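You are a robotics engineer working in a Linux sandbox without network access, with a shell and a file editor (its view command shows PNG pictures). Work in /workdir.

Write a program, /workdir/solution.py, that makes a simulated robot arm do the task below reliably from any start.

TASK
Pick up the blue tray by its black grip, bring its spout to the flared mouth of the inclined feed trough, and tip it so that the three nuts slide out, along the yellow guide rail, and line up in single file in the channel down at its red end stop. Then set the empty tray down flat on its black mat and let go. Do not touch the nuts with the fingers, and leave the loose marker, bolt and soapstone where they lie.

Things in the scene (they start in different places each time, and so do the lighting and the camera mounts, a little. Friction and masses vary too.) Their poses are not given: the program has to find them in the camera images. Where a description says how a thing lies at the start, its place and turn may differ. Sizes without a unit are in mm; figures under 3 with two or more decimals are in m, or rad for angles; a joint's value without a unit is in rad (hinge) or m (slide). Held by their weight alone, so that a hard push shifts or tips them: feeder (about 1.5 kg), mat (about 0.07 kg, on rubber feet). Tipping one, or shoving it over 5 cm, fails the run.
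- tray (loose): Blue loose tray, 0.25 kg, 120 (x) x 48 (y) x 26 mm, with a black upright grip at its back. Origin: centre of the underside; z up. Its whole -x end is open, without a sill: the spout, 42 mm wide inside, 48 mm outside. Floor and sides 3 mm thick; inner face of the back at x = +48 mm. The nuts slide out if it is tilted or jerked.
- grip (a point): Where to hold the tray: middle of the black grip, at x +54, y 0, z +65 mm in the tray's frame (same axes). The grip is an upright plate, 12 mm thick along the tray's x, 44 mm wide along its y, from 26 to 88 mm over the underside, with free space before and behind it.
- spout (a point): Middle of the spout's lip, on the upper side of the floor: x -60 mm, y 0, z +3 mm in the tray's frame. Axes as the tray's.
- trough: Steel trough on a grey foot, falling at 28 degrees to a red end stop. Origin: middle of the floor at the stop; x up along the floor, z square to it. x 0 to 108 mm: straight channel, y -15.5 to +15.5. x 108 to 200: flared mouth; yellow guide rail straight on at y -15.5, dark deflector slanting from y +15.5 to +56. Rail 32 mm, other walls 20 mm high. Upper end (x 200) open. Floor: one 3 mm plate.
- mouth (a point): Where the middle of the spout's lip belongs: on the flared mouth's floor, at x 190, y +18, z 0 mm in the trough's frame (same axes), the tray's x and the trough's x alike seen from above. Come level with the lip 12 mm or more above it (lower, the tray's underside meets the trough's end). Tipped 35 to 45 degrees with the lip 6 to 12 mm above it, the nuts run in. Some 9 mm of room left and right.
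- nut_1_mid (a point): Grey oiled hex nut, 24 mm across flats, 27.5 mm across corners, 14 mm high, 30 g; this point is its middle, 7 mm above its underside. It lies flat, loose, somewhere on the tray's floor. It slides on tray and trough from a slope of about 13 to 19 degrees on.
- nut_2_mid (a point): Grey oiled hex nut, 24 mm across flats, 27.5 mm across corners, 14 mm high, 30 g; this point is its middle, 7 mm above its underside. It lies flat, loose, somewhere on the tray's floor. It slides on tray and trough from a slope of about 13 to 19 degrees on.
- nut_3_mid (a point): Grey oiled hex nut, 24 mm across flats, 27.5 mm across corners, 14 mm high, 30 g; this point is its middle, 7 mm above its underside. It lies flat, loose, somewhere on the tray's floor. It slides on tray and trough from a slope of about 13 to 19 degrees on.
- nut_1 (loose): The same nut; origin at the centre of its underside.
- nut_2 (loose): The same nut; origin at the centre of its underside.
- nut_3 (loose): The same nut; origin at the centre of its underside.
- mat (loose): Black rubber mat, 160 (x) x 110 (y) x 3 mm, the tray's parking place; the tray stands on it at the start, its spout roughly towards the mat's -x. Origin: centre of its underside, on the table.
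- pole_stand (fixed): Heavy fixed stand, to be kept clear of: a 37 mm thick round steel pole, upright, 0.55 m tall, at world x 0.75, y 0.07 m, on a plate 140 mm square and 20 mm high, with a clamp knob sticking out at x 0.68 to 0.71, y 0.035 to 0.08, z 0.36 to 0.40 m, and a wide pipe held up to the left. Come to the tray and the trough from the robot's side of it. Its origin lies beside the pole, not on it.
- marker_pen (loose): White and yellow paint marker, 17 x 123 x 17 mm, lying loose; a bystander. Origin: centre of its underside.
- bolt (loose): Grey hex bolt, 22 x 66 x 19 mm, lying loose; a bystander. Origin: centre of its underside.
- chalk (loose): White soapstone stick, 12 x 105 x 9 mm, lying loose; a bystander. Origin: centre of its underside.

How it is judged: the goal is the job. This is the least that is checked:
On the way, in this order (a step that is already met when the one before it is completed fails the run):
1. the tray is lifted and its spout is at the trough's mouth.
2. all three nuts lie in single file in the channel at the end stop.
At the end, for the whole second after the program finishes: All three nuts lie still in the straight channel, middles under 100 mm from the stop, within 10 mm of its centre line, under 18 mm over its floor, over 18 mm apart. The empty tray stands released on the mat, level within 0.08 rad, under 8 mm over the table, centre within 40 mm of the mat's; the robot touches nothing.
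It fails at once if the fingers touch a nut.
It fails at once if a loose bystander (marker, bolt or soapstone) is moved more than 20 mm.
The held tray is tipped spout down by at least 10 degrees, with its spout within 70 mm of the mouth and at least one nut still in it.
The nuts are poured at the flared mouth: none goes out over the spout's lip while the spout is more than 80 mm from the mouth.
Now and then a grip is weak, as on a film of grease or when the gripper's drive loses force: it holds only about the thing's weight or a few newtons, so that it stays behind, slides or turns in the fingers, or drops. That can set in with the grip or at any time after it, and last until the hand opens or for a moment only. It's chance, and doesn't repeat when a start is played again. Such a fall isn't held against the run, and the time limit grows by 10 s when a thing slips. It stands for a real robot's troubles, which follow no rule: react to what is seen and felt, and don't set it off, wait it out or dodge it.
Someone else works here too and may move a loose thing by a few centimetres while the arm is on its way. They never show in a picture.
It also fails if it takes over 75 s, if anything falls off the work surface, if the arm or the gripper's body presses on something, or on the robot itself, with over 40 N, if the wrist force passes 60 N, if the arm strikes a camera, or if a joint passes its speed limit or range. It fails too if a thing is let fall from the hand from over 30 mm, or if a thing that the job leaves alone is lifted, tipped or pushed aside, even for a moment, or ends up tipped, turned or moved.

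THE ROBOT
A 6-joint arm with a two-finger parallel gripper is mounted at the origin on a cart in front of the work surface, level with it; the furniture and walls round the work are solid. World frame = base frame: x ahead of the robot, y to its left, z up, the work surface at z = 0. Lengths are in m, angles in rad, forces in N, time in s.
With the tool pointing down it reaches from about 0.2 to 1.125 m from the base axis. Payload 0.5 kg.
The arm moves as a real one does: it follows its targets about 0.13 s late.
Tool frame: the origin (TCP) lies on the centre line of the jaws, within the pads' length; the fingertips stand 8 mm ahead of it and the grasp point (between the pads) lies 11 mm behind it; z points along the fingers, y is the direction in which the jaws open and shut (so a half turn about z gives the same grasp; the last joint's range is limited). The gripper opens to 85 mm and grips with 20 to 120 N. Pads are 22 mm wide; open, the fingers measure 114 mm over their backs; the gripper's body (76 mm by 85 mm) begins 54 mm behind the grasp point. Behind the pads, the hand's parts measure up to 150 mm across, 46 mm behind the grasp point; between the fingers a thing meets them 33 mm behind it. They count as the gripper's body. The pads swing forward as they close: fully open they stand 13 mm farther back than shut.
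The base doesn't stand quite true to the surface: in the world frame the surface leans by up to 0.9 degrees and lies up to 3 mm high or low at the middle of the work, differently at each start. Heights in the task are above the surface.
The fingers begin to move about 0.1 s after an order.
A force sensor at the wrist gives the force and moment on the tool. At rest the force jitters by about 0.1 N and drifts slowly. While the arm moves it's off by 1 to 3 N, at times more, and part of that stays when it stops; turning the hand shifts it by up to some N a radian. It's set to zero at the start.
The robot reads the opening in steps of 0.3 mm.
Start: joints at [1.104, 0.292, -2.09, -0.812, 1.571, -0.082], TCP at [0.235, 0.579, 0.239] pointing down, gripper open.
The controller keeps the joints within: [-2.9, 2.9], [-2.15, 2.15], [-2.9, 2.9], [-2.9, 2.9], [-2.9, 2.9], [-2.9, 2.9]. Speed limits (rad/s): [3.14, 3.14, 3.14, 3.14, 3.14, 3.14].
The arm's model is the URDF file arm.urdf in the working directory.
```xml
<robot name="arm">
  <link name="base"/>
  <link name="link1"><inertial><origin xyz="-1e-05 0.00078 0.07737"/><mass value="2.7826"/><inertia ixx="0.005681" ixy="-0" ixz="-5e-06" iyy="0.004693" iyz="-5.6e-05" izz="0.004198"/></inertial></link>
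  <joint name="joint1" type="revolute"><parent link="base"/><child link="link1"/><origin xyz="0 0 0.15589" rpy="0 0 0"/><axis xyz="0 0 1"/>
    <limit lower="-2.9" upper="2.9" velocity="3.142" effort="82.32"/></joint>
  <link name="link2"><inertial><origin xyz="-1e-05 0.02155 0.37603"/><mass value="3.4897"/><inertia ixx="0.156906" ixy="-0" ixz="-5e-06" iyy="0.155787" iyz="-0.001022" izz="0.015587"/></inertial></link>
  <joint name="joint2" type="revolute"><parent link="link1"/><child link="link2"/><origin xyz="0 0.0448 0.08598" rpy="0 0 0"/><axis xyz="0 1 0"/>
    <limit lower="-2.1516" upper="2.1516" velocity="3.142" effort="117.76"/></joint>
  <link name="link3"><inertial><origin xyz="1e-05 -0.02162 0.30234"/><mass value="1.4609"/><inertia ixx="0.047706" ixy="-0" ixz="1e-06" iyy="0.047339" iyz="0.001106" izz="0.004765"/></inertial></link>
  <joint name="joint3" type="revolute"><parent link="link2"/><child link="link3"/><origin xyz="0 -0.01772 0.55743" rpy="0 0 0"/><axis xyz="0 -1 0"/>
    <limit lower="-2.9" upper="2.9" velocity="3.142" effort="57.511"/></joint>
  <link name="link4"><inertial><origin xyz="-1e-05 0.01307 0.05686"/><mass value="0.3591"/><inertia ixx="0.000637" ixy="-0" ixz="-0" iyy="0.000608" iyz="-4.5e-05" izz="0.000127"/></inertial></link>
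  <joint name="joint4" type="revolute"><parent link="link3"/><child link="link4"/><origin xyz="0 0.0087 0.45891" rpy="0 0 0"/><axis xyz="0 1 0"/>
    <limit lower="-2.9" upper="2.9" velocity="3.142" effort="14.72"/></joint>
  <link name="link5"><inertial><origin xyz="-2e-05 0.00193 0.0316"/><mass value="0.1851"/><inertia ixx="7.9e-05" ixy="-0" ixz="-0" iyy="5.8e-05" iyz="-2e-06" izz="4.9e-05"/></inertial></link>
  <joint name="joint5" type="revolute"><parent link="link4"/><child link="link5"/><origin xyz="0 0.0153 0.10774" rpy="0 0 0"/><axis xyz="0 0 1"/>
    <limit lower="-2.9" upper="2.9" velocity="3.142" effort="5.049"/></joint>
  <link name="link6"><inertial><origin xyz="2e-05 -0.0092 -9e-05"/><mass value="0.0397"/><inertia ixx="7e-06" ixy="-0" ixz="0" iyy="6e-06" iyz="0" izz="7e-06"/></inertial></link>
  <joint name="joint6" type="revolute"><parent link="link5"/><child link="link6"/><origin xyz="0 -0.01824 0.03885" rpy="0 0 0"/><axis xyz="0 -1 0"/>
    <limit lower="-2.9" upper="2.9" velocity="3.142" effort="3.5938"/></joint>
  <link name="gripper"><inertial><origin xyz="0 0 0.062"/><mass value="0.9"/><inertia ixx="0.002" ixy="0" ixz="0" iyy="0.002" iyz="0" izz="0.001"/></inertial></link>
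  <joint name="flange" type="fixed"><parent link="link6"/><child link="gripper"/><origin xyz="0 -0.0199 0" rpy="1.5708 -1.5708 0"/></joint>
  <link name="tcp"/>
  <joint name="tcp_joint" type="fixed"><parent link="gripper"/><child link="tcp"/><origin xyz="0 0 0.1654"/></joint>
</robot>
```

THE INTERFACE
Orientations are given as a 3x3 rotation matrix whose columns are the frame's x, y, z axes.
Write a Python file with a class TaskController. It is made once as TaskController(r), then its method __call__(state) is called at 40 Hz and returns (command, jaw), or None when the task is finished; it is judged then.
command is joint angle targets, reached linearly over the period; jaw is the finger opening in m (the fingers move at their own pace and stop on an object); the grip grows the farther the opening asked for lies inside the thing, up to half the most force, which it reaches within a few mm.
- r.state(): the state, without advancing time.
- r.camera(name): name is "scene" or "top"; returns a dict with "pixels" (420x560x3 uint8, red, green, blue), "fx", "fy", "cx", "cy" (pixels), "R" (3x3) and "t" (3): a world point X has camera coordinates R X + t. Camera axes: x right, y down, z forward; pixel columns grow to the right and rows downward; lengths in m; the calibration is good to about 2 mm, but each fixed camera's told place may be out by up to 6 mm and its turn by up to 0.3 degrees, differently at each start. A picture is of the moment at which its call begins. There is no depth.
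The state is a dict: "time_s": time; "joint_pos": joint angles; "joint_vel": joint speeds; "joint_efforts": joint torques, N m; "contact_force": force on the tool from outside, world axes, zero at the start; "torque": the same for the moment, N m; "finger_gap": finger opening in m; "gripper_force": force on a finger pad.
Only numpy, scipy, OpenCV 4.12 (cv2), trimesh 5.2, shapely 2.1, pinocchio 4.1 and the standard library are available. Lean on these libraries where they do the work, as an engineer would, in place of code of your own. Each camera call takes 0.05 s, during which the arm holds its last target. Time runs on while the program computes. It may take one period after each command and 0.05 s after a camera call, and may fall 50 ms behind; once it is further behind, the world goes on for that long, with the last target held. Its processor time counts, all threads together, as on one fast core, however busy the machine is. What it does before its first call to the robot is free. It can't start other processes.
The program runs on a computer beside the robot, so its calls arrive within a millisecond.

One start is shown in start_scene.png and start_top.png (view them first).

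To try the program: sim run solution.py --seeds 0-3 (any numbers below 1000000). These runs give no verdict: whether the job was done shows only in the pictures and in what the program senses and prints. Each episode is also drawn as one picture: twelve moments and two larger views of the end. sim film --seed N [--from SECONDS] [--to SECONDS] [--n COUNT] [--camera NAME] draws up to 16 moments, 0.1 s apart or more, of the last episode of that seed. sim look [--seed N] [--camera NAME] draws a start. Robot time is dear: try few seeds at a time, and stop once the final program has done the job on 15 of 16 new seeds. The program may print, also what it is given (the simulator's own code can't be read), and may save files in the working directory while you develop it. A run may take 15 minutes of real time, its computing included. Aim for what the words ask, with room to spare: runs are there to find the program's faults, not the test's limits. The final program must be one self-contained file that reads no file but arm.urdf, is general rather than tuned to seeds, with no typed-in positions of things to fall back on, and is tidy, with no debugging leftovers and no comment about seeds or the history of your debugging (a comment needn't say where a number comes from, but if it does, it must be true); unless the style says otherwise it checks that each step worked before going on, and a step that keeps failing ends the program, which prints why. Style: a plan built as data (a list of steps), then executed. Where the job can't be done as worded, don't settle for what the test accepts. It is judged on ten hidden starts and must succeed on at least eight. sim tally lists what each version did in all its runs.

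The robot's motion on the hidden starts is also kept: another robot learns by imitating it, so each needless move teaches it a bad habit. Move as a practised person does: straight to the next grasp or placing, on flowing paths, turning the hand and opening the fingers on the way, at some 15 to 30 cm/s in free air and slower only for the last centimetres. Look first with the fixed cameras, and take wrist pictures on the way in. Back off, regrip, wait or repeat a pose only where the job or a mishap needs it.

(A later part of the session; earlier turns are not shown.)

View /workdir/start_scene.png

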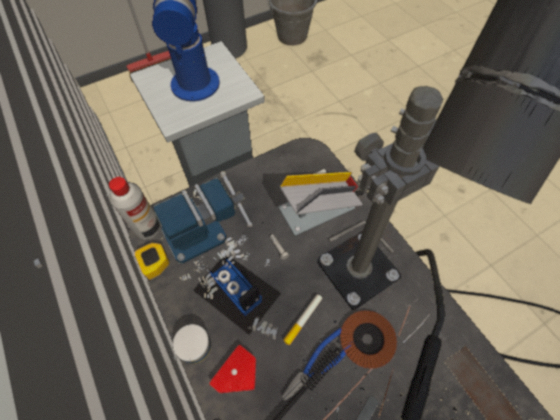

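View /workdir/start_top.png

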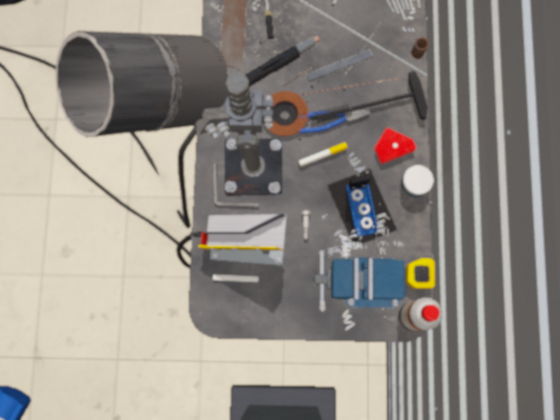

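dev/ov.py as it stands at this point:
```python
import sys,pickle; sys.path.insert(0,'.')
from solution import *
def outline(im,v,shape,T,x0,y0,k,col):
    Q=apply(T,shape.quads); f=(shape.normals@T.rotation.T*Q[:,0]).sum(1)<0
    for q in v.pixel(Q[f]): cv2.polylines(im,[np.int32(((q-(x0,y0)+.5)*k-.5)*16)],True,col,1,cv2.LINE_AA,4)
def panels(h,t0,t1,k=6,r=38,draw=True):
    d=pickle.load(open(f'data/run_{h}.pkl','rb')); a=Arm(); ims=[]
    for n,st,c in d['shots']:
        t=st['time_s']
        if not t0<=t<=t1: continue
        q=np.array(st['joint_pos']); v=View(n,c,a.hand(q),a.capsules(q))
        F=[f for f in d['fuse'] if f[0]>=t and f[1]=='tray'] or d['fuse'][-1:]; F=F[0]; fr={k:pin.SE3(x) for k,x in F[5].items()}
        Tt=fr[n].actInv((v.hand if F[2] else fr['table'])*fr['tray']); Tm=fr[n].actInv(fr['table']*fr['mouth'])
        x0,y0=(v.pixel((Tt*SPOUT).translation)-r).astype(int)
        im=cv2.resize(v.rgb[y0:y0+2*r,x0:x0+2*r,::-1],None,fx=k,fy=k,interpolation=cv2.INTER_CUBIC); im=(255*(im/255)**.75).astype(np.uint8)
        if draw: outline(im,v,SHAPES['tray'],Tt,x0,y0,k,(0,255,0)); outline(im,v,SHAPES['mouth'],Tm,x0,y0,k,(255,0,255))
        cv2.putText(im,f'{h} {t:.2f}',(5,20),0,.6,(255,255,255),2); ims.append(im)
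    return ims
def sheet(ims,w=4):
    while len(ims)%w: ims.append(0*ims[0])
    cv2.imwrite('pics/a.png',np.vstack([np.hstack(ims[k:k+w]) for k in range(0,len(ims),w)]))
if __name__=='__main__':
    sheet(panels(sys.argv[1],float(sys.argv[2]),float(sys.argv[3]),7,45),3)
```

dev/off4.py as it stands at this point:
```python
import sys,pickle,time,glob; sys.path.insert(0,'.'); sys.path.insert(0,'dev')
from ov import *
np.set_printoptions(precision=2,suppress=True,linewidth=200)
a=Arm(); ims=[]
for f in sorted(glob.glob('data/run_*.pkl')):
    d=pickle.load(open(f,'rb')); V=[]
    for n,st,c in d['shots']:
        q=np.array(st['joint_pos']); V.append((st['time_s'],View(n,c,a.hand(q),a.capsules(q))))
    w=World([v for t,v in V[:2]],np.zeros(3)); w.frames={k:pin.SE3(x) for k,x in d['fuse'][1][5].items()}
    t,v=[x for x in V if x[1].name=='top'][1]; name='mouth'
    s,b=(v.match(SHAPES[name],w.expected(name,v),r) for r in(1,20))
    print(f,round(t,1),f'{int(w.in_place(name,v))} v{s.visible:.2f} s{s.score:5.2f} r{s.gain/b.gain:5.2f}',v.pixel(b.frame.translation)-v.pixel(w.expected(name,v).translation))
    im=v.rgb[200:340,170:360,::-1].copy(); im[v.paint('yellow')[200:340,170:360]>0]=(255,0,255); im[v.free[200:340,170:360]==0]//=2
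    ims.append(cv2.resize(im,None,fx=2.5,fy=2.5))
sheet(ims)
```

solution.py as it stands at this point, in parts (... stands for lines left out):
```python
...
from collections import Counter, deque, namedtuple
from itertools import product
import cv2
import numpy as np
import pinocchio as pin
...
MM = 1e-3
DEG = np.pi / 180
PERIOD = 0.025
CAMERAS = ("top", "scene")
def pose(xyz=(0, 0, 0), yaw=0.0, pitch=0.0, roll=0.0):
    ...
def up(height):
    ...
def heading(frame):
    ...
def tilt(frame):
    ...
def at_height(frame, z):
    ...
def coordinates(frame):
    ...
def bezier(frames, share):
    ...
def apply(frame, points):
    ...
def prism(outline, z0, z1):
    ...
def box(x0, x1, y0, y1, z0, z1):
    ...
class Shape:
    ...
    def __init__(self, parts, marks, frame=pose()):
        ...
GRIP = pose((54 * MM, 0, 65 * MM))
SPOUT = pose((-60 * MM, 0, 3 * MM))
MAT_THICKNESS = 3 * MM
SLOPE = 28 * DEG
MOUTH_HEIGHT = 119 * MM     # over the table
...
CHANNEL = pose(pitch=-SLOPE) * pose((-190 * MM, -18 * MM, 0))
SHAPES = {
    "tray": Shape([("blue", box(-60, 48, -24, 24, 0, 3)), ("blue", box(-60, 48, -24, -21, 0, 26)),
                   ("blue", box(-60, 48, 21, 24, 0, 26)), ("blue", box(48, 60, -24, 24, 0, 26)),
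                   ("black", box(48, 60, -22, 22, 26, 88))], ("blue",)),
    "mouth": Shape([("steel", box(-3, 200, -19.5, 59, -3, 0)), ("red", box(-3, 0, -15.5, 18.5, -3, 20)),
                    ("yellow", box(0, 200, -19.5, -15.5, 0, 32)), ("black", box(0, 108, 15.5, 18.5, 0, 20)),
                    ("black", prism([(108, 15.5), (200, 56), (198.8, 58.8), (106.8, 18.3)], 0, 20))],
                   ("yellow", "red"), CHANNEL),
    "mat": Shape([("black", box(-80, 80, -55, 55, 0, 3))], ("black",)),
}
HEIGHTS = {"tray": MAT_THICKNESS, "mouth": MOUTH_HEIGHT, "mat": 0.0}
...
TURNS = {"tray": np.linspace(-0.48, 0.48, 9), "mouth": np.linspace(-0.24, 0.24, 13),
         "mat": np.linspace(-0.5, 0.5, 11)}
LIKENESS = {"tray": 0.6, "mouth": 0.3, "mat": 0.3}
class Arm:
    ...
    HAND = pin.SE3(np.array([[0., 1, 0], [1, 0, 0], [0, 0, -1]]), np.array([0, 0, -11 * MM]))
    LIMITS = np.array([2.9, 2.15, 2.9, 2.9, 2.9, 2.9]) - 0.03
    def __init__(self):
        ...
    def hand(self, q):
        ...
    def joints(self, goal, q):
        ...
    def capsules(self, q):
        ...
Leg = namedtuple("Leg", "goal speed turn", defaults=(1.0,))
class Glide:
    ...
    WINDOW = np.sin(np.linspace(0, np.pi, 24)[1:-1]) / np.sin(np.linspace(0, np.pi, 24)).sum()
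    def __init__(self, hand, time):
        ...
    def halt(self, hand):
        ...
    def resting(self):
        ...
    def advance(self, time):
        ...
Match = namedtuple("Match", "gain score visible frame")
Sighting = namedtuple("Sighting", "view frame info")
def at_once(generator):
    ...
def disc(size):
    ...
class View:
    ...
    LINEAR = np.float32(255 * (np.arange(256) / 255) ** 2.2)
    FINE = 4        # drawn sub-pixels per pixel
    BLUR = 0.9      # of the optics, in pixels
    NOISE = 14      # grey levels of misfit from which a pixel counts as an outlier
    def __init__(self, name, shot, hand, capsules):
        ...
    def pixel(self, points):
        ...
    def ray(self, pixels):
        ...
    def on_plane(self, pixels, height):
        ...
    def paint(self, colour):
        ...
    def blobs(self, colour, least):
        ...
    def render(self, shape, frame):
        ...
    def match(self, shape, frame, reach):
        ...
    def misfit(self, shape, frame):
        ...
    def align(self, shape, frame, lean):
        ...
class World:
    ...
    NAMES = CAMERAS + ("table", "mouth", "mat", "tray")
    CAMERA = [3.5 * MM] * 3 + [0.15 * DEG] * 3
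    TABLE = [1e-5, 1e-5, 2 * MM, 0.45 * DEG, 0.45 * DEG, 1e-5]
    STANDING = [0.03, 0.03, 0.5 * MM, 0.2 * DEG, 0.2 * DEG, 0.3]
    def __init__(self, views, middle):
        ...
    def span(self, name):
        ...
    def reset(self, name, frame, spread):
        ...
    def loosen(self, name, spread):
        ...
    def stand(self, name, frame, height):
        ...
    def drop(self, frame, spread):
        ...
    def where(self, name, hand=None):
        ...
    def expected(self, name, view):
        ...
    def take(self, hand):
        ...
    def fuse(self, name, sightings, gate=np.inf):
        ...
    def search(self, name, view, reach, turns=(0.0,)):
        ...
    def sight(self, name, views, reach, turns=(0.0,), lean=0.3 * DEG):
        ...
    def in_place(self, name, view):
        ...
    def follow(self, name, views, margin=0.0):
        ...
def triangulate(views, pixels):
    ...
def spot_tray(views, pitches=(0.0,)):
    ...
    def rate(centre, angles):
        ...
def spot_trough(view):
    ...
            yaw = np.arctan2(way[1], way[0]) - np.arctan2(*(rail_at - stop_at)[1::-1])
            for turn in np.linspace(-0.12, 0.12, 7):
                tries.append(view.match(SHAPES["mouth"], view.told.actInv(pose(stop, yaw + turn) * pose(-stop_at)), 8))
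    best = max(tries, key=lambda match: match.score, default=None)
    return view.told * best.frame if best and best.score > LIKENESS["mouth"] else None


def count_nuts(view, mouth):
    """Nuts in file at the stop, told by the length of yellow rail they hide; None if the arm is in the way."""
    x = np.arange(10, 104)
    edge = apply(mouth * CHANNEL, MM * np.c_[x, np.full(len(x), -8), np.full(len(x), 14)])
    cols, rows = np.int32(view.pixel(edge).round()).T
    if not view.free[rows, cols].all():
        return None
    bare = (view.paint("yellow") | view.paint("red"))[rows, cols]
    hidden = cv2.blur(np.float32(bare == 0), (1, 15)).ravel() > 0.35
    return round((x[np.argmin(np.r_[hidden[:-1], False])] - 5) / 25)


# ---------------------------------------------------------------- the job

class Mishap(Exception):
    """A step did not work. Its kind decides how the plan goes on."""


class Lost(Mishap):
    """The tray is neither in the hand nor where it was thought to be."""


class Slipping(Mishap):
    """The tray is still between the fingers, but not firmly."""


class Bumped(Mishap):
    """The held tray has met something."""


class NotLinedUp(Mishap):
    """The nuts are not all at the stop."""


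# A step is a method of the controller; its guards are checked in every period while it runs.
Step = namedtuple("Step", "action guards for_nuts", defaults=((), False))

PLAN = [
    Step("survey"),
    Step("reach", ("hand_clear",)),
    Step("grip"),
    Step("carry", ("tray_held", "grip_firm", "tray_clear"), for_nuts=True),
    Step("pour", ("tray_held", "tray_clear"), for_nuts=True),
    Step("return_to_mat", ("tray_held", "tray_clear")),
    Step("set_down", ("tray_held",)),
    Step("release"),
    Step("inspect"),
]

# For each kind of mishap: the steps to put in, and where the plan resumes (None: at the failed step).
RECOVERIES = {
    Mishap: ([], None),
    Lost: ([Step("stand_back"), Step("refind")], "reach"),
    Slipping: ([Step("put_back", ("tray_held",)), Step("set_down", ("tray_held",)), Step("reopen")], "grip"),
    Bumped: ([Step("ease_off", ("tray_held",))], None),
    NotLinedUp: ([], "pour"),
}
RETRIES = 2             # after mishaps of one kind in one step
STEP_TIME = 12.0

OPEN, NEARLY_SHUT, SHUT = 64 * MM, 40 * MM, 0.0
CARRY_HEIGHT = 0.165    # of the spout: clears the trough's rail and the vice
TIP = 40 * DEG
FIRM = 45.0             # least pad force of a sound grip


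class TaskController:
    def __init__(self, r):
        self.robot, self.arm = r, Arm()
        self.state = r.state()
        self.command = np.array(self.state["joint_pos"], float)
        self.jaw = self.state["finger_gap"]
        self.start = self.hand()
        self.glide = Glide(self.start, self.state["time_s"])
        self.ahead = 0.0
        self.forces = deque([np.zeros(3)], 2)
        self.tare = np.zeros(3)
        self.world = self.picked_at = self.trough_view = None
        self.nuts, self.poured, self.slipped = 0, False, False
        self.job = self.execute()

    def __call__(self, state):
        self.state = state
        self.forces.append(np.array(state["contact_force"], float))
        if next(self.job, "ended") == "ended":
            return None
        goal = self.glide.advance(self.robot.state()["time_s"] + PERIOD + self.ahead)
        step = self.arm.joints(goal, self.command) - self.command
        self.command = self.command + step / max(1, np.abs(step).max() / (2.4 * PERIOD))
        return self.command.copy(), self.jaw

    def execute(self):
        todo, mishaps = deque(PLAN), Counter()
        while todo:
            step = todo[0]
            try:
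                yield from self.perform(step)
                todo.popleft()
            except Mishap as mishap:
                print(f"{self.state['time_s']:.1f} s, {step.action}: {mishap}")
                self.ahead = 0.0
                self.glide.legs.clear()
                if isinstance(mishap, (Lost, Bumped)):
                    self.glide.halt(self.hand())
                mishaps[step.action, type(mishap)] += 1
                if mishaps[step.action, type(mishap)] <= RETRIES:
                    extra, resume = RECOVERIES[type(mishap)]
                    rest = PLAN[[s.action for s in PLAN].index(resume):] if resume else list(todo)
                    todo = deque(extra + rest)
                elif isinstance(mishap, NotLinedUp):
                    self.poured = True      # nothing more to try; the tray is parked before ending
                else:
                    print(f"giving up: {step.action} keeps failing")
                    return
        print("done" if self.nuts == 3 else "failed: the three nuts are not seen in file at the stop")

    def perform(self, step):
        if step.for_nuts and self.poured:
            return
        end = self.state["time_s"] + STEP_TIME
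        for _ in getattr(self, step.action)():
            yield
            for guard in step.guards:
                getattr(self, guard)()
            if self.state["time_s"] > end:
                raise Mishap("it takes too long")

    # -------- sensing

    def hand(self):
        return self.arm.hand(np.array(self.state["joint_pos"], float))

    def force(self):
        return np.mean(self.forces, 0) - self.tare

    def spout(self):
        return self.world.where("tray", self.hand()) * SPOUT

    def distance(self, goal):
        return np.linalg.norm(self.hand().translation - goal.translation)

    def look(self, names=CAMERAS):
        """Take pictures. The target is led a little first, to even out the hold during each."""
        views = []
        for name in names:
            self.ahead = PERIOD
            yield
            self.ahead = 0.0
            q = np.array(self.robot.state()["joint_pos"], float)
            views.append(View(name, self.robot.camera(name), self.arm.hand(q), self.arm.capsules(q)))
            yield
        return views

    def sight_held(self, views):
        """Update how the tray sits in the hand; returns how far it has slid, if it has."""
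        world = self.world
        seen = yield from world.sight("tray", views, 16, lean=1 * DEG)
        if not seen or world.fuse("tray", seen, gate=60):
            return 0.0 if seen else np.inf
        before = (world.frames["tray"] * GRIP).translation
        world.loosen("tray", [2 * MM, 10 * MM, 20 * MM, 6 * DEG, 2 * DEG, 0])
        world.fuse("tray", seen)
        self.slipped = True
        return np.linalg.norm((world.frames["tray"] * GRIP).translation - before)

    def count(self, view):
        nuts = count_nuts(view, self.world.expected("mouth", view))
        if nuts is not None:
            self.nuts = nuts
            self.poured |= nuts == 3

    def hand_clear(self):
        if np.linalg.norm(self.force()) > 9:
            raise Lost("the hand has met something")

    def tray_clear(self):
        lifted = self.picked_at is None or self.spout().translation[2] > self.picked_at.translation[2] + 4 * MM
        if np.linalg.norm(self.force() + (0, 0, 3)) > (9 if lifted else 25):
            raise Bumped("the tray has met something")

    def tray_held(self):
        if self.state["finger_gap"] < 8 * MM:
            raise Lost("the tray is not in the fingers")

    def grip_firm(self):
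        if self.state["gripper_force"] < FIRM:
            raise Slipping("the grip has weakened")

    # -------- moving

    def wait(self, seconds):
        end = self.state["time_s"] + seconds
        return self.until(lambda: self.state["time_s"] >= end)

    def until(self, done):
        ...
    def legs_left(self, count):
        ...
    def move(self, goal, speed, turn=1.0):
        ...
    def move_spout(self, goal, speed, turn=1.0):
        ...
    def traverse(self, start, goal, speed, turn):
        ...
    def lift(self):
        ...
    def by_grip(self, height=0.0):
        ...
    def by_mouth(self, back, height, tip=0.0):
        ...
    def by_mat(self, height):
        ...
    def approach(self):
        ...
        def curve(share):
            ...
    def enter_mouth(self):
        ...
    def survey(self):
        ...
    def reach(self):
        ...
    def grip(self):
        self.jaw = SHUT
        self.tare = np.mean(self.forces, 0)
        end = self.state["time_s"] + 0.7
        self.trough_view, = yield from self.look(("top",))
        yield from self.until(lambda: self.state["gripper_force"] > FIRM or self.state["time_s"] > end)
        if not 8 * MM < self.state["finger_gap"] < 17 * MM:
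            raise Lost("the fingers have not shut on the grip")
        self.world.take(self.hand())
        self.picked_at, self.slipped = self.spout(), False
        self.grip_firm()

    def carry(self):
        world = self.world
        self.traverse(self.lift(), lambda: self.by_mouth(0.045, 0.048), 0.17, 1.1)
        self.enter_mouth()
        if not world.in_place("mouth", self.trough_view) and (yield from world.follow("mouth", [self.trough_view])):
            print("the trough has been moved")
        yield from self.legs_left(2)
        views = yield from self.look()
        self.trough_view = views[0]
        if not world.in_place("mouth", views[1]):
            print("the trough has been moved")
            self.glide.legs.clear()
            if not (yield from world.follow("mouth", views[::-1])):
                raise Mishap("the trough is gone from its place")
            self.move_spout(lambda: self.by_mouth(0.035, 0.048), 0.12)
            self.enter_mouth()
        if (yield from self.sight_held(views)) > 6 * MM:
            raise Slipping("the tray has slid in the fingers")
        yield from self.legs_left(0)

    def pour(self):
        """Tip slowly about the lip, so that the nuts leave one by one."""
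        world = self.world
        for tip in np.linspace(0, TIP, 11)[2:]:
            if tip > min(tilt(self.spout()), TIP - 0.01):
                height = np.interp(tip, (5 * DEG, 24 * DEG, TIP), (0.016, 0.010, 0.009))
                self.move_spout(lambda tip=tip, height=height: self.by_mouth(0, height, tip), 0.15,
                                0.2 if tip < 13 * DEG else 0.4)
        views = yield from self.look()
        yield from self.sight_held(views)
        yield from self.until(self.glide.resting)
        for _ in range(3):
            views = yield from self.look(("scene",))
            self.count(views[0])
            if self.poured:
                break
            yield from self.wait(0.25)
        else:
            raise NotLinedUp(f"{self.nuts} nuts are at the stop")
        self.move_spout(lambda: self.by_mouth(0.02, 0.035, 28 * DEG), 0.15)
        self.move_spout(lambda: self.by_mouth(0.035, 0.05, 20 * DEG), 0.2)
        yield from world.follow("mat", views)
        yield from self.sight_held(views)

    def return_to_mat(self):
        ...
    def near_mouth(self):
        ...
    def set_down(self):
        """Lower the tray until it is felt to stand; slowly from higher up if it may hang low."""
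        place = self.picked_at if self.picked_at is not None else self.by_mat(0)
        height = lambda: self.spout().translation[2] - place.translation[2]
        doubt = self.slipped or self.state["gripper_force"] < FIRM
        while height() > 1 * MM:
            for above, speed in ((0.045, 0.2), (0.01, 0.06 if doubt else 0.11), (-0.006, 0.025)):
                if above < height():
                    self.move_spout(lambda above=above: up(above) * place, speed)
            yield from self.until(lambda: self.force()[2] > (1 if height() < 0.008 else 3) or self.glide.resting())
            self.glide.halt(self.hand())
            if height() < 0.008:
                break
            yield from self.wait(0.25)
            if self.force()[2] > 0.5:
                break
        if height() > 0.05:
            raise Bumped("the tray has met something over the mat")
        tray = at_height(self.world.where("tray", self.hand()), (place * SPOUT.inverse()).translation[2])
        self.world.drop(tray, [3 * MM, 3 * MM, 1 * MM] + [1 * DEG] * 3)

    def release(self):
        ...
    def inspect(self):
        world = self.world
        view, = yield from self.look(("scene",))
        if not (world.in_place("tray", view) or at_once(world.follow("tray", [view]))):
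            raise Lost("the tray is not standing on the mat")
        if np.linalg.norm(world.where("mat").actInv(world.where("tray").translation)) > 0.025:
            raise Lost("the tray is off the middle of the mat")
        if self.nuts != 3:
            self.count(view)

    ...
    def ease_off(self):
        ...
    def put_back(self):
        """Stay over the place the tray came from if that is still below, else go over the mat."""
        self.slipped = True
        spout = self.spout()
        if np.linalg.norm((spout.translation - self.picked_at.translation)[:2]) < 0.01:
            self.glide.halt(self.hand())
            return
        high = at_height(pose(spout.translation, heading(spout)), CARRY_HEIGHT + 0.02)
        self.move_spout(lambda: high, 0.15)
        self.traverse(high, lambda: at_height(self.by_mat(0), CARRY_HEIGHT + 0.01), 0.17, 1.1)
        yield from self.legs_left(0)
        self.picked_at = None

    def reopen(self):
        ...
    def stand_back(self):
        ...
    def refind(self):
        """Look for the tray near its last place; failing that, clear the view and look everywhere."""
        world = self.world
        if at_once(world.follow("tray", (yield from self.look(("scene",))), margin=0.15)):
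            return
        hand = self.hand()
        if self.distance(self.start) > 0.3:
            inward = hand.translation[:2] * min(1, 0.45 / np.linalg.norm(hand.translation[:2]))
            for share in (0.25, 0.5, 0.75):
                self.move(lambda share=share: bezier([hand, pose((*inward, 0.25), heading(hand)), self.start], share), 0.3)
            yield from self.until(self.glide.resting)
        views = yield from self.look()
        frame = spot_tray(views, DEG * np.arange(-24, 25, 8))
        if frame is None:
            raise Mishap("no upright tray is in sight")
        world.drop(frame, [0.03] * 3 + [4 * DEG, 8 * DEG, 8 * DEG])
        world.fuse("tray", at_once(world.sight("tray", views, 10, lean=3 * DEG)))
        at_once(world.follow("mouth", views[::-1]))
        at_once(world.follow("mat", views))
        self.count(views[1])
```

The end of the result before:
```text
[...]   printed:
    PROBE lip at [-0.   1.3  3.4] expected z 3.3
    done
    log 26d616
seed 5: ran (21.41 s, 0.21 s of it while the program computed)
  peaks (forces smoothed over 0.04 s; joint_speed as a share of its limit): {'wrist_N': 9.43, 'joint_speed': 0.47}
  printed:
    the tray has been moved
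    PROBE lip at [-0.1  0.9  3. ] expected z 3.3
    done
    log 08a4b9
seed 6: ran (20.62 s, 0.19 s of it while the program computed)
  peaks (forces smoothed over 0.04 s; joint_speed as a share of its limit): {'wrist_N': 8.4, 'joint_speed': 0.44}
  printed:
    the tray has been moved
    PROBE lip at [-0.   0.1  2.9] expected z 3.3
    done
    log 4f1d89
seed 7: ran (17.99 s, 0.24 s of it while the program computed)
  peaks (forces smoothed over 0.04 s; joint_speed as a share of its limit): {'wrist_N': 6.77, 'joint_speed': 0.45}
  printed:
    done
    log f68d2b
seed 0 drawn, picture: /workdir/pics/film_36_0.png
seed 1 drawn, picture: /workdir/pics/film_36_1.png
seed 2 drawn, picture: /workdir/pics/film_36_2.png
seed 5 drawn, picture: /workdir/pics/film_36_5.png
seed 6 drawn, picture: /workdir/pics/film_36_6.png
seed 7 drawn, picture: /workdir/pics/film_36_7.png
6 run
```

```bash
cd /workdir; python3 dev/plot.py 7499b5 6.5 22; python3 - <<'E'
import pickle
d=pickle.load(open('/workdir/data/run_9b5476.pkl','rb'))
print([(round(l[0]['time_s'],2),round(l[0]['gripper_force']),round(l[0]['finger_gap']*1e3,1)) for l in d['log'] if 8.3<l[0]['time_s']<9.3])
E
sim film --seed 1 --from 13.5 --to 17 --n 16
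```

View /workdir/pics/b.png

View /workdir/pics/film_36_1.png

```text
[(8.32, 0, 26.7), (8.35, 0, 22.9), (8.38, 0, 19.1), (8.4, 0, 15.4), (8.43, 10, 11.9), (8.45, 60, 11.3), (8.47, 60, 11.3), (8.5, 60, 11.3), (8.53, 60, 11.3), (8.55, 60, 11.3), (8.57, 60, 11.3), (8.6, 60, 11.3), (8.62, 60, 11.3), (8.65, 60, 11.3), (8.68, 43, 11.6), (8.7, 18, 11.9), (8.72, 13, 11.9), (8.75, 11, 11.9), (8.78, 10, 11.9), (8.8, 0, 14.2), (8.82, 0, 17.7), (8.85, 0, 21.5), (8.88, 0, 25.2), (8.9, 0, 29.0), (8.97, 0, 39.1), (9.0, 0, 37.4), (9.03, 0, 33.9), (9.05, 0, 30.5), (9.07, 0, 26.7), (9.1, 0, 22.9), (9.12, 0, 19.1), (9.15, 0, 15.4), (9.18, 9, 11.9), (9.2, 60, 11.3), (9.22, 60, 11.3), (9.25, 60, 11.3), (9.28, 60, 11.3)]
picture: /workdir/pics/part_3_1.png
```

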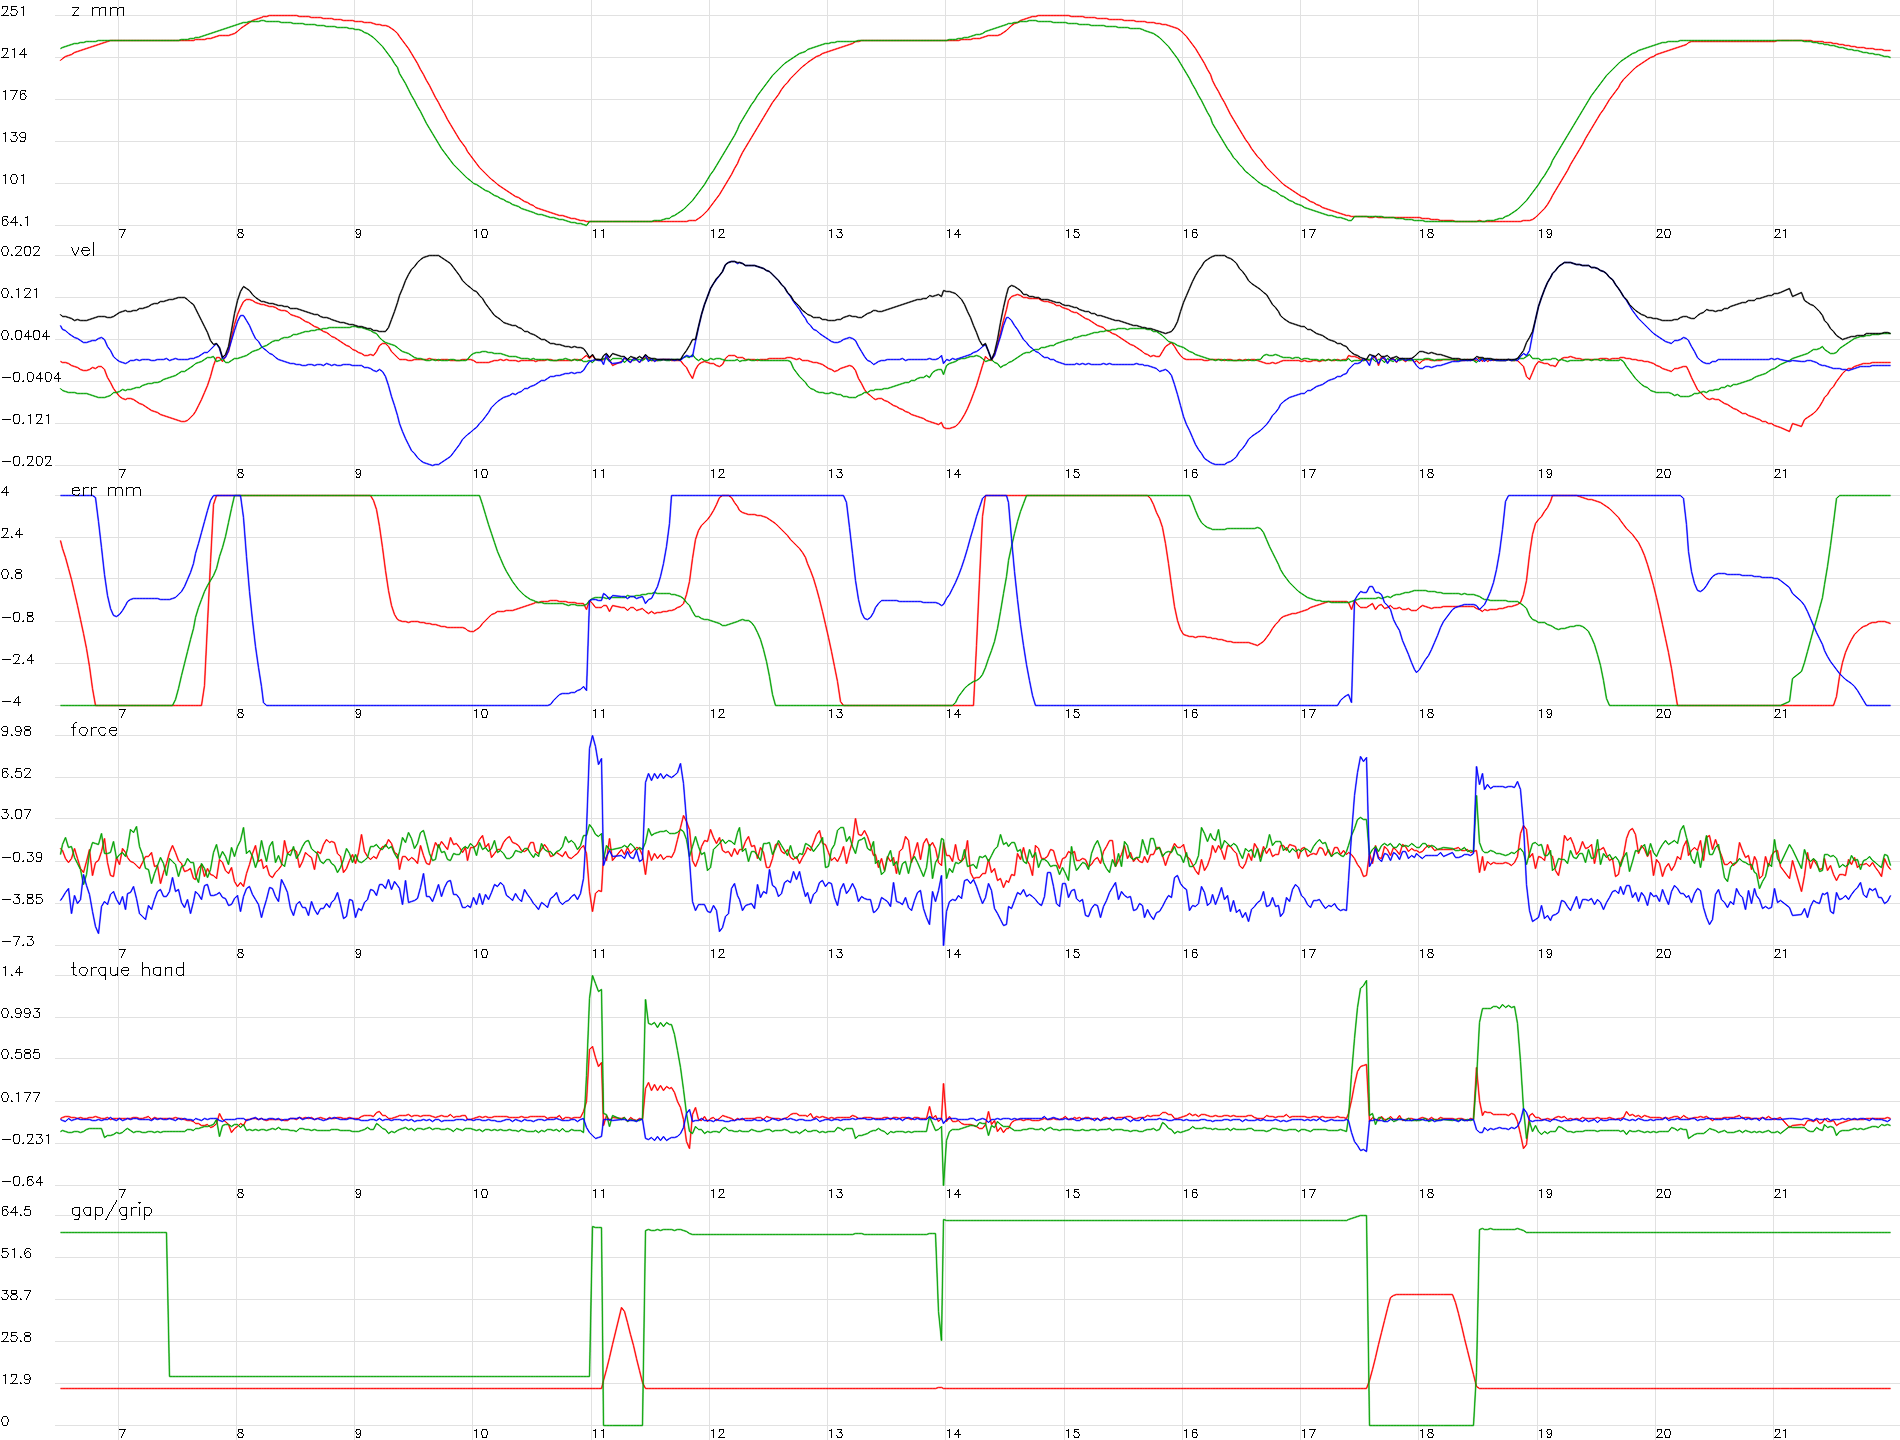

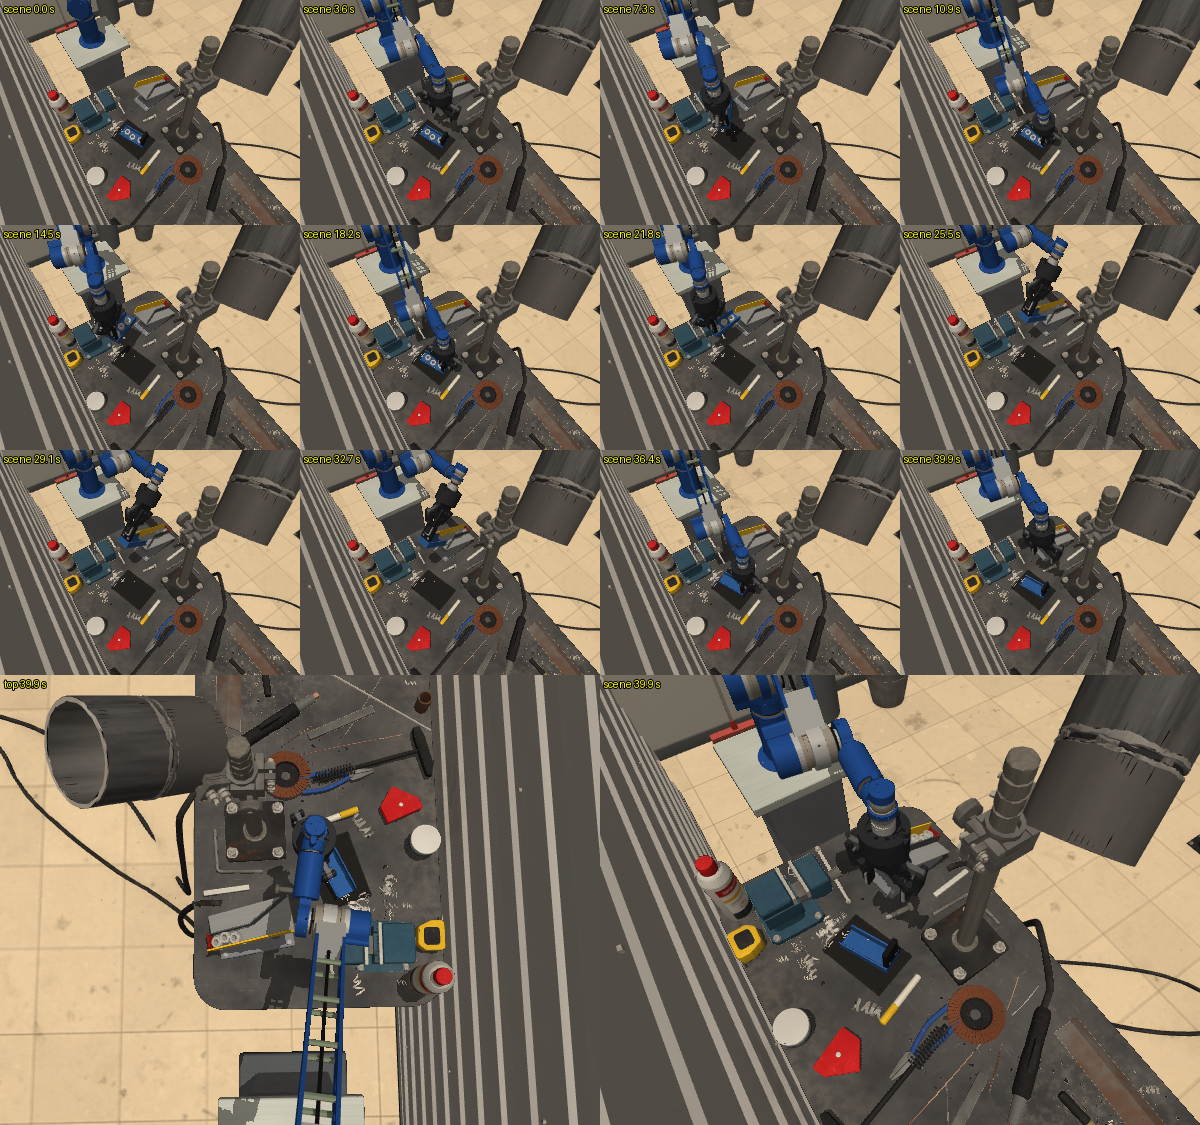

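```bash
cd /workdir; cat > dev/cnt.py <<'E'
import sys,pickle,glob; sys.path.insert(0,'.'); sys.path.insert(0,'dev')
from ov import *
a=Arm(); ims=[]
for f in sorted(glob.glob('data/run_*.pkl')):
    d=pickle.load(open(f,'rb')); fr={k:pin.SE3(x) for k,x in d['fuse'][-1][5].items()}; o=[]; first=True
    for n,st,c in d['shots']:
        q=np.array(st['joint_pos'])
        if n!='scene': continue
        v=View(n,c,a.hand(q),a.capsules(q)); M=fr[n].actInv(fr['table']*fr['mouth']); k=count_nuts(v,M); tp=tilt(v.hand)>35*DEG
        o.append(f"{k}{'*'*int(tp)}")
        if tp and first:
            first=False; x0,y0=(v.pixel(M*CHANNEL*np.array([.06,0,.01]))-(30,18)).astype(int); K=8
            im=cv2.resize(v.rgb[y0:y0+36,x0:x0+60,::-1],None,fx=K,fy=K,interpolation=cv2.INTER_CUBIC); im=(255*(im/255)**.7).astype(np.uint8)
            m=cv2.resize((v.paint('yellow')|v.paint('red'))[y0:y0+36,x0:x0+60],None,fx=K,fy=K,interpolation=0)
            cv2.drawContours(im,cv2.findContours(m,cv2.RETR_LIST,cv2.CHAIN_APPROX_NONE)[0],-1,(0,255,0),1)
            for x in range(10,104,5): cv2.circle(im,np.int32((v.pixel(M*CHANNEL*np.array([x*MM,-.008,.014]))-(x0,y0)+.5)*K).tolist(),2,(255,0,255),-1)
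            cv2.putText(im,f[9:15]+f' {k}',(5,20),0,.6,(0,255,0),2); ims.append(im)
    print(f,*o)
sheet(ims[-24:])
E
python3 dev/cnt.py
```

View /workdir/pics/a.png

```text
data/run_08a4b9.pkl 0 None 0 1 1 3* 3
data/run_1ace77.pkl 1 1 None 1 1 3* None
data/run_26d616.pkl 0 0 0 0 0 3* 3
data/run_4f1d89.pkl 0 0 0 0 0 3* 3
data/run_7499b5.pkl 1 1 None 1 1 1* 1* 1* 1* 1* 1* 1* 1* 1* 1* 1* 1* None
data/run_766c88.pkl 1 1 1 1 1 3* None
data/run_9b5476.pkl 0 None None 0 0 3* None
data/run_f6267e.pkl 0 0 0 0 0 3* 3
data/run_f68d2b.pkl 1 1 None 1 1 3* None
data/run_fa23bb.pkl 0 0 0 1 0 1 3* 3
```

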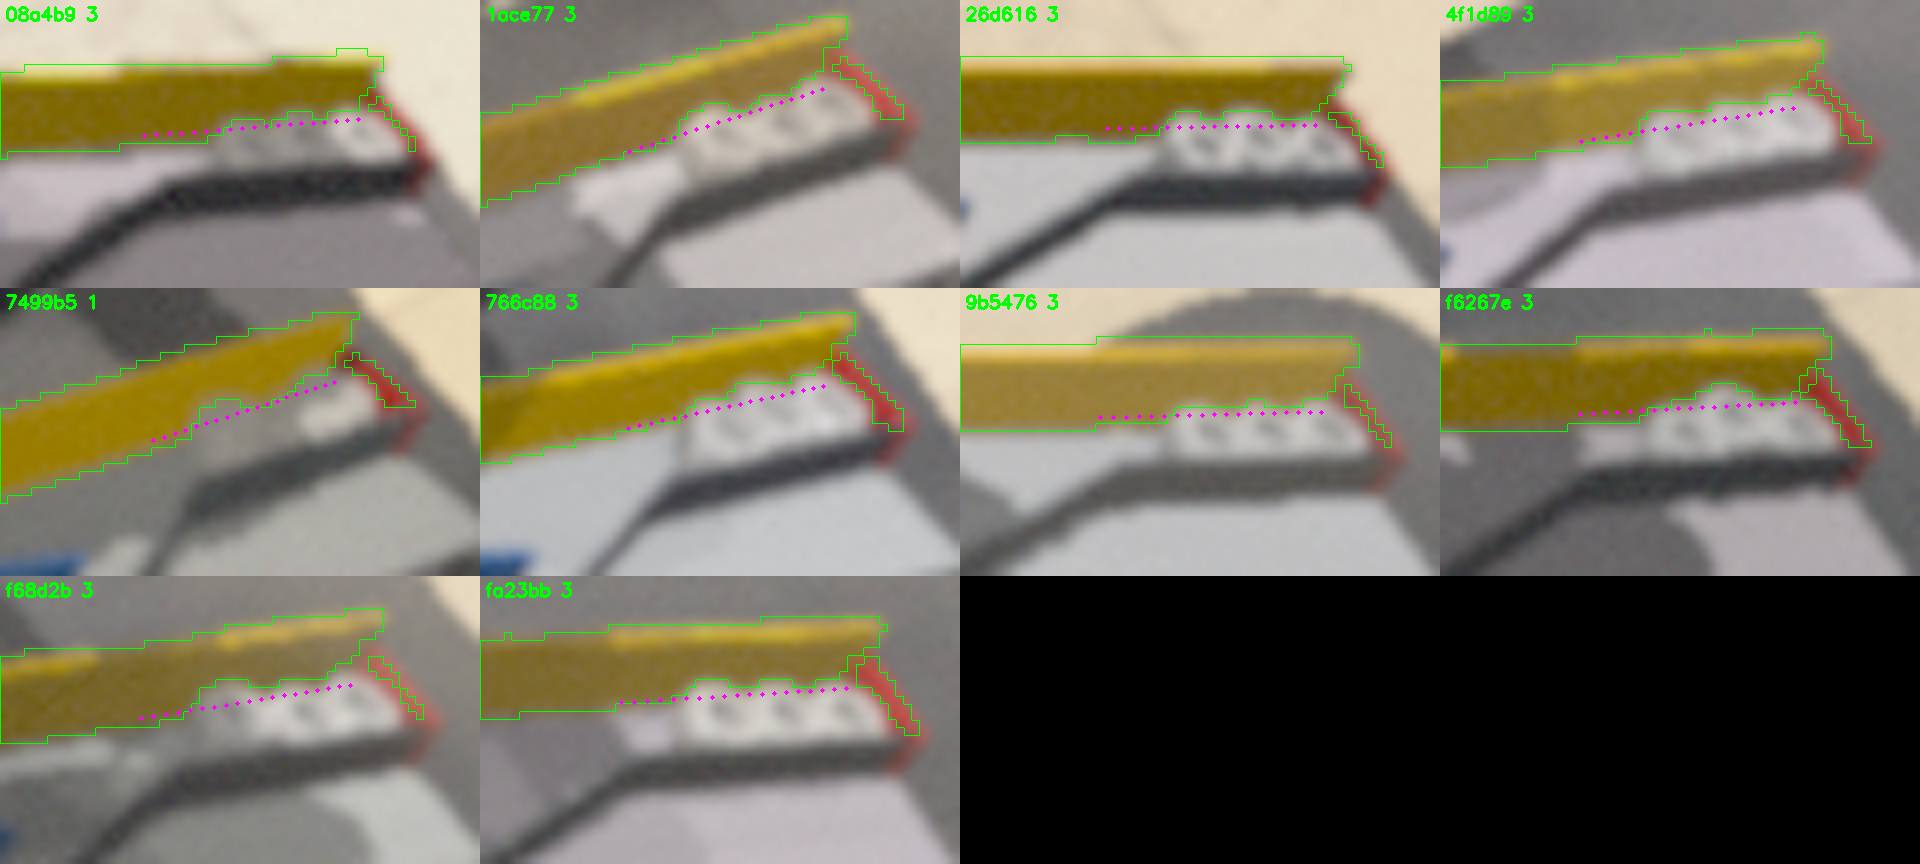

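```bash
cd /workdir; python3 - <<'E'
s=open('solution.py').read()
def rep(a,b):
    global s
    assert s.count(a)==1,(s.count(a),a); s=s.replace(a,b)
def between(a,b,new):
    global s
    i=s.index(a); j=s.index(b,i) if b else len(s); s=s[:i]+new+s[j:]
between("def count_nuts(","# ---------------------------------------------------------------- the job",'''def file_length(view, mouth):
    """How far from the stop nuts hide the foot of the yellow rail; None if the arm is in the way."""
    x, y = np.meshgrid(np.arange(10, 125), np.arange(-24, 3))
    tops = apply(mouth * CHANNEL, MM * np.dstack([x, y, np.full(x.shape, 14)]))
    sample = lambda image: cv2.remap(np.float32(image), np.float32(view.pixel(tops)), None, cv2.INTER_LINEAR)
    if sample(view.free).min() < 1:
        return None
    colour = sample(view.hsv[..., 1])
    bare = np.clip(2 * colour / np.median(colour[:3]) - 0.5, 0, 1).sum(0)      # mm of rail in sight
    hidden = np.percentile(bare[x[0] > 90], 75) - bare > 4
    return MM * x[0][hidden].max(initial=0)


''')
between("    def sight_held(","    def hand_clear(",'''    def sight_held(self, views):
        """Update how the tray sits in the hand. False if it is not seen there."""
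        world = self.world
        seen = yield from world.sight("tray", views, 16, lean=1 * DEG)
        if seen and (self.may_have_slid or not world.fuse("tray", seen, gate=60)):
            world.loosen("tray", [2 * MM, 10 * MM, 20 * MM, 6 * DEG, 2 * DEG, 0])
            world.fuse("tray", seen)
            self.may_have_slid = False
        return bool(seen)

    def check_nuts(self, view):
        """Three nuts in file reach 72 to 83 mm from the stop; fewer, or a jam, end well off that."""
        length = file_length(view, self.world.expected("mouth", view))
        if length is not None:
            self.lined_up = 0.064 < length < 0.095
            self.poured |= self.lined_up

''')
between("    def tray_held(","    # -------- moving",'''    def tray_held(self):
        if self.state["finger_gap"] < 8 * MM:
            raise Lost("the tray is not in the fingers")
        self.may_have_slid |= self.pad_forces[-1] < FIRM

    def grip_firm(self):
        if max(self.pad_forces) < FIRM:
            raise Slipping("the grip has weakened")

''')
rep('''        self.tare = np.zeros(3)
''','''        self.pad_forces = deque([0.0], 4)
        self.tare = np.zeros(3)
''')
rep('''        self.nuts, self.poured, self.slipped = 0, False, False
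''','''        self.lined_up = self.poured = self.may_have_slid = False
''')
rep('''        if next(self.job''','''        self.pad_forces.append(state["gripper_force"])
        if next(self.job''')
rep('"done" if self.nuts == 3 else','"done" if self.lined_up else')
rep("self.picked_at, self.slipped = self.spout(), False","self.picked_at, self.may_have_slid = self.spout(), False")
between('''        if not world.in_place("mouth", views[1]):''',"    def pour(",'''        moved = not world.in_place("mouth", views[1])
        hold = moved or self.may_have_slid
        if hold:
            self.glide.legs.clear()
        if moved:
            if not (yield from world.follow("mouth", views[::-1])):
                raise Mishap("the trough is gone from its place")
            print("the trough has been moved")
        if not (yield from self.sight_held(views)) or (world.frames["tray"] * GRIP).translation[2] < -0.02:
            raise Slipping("the tray has slid in the fingers")
        if hold:
            self.move_spout(lambda: self.by_mouth(0.035, 0.044), 0.12)
            self.enter_mouth()
        yield from self.legs_left(0)

''')
rep('''            self.count(views[0])
            if self.poured:''','''            self.check_nuts(views[0])
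            if self.poured:''')
rep('''NotLinedUp(f"{self.nuts} nuts are at the stop")''','''NotLinedUp("the nuts are not in file at the stop")''')
rep('''        doubt = self.slipped or self.state["gripper_force"] < FIRM
''','')
rep("0.06 if doubt else 0.11","0.06 if self.may_have_slid else 0.11")
rep('''        if self.nuts != 3:
            self.count(view)''','''        if not self.lined_up:
            self.check_nuts(view)''')
rep("        self.slipped = True\n        spout","        self.may_have_slid = True\n        spout")
rep("self.count(views[1])","self.check_nuts(views[1])")
open('solution.py','w').write(s)
E
grep -n "slipped\|self.nuts\|self.count" solution.py
sed -i 's/k=count_nuts(v,M);/k=file_length(v,M); k=k and round(k*1e3);/' dev/cnt.py; python3 dev/cnt.py
python3 - <<'E'
s=open('/workdir/solution.py').read().replace("    return MM * x[0][hidden].max(initial=0)","    print((np.percentile(bare[x[0] > 90], 75) - bare)[::5].round().astype(int)) if tilt(view.hand)>.6 else 0\n    return 0")
open('/tmp/sol2.py','w').write(s)
E
sed 's/^a=Arm()/sys.path.insert(0,"\/tmp"); from sol2 import file_length; a=Arm()/' dev/cnt.py > /tmp/c.py; python3 /tmp/c.py | grep -v data | uniq | awk 'NR<5||NR>14'
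```

```text
data/run_08a4b9.pkl 0.0 None None 0.0 0.0 69* None
data/run_1ace77.pkl 0.0 37 None 0.0 0.0 75* None
data/run_26d616.pkl 0.0 None 0.0 0.0 0.0 78* 77
data/run_4f1d89.pkl 0.0 None 0.0 0.0 0.0 74* 74
data/run_7499b5.pkl 0.0 0.0 None 0.0 0.0 81* 81* 81* 81* 81* 81* 81* 81* 81* 81* 81* 83* None
data/run_766c88.pkl 0.0 0.0 0.0 0.0 0.0 69* None
data/run_9b5476.pkl 0.0 None None 0.0 0.0 73* None
data/run_f6267e.pkl 0.0 124 0.0 0.0 0.0 72* 71
data/run_f68d2b.pkl 0.0 0.0 None 0.0 0.0 79* None
data/run_fa23bb.pkl 0.0 107 0.0 0.0 0.0 0.0 77* 74
[10  9  8  7  9 10  9  7  7  8  8  7  4  1  0  0  0  0  0  1  0  0  0]
[7 6 5 3 4 4 4 3 5 8 8 8 6 4 2 0 0 0 0 0 0 0 0]
[ 9  9  8 10 13 14 13 12 10 10 12 11  9  6  3  1  0  0  0  0  0  1  1]
[10  9  8  7  9 10  9  7  6  9 10  9  7  4  1  0  0  0  0  0  0  0 -1]
[10 10 10  8  6  5  4  4  6  9 11 11  9  7  5  2  1  0  0  0  0  0  0]
[10 10 10  9  7  6  5  4  4  7 10 11 10  8  6  3  1  0  0  0  0  0  0]
[8 7 6 6 7 9 9 8 6 5 6 5 4 1 0 0 0 0 0 0 0 0 0]
[10  9  7  7  8  9  8  7  7  9  9  8  6  3  1  0  0  1  0  0  0  0  0]
[ 7  7  7 10 13 14 14 12 10  8  8  7  5  3  1  1  1  2  1  1  0  0  0]
[13 11  8  7  9  9  8  8 10 12 12 11  9  7  3  1  0  0  0  0  0  0  1]
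[ 6  7  6  5  6  8  8  7  6  8 10  9  8  5  3  2  2  1  1  1  0  0  0]
```

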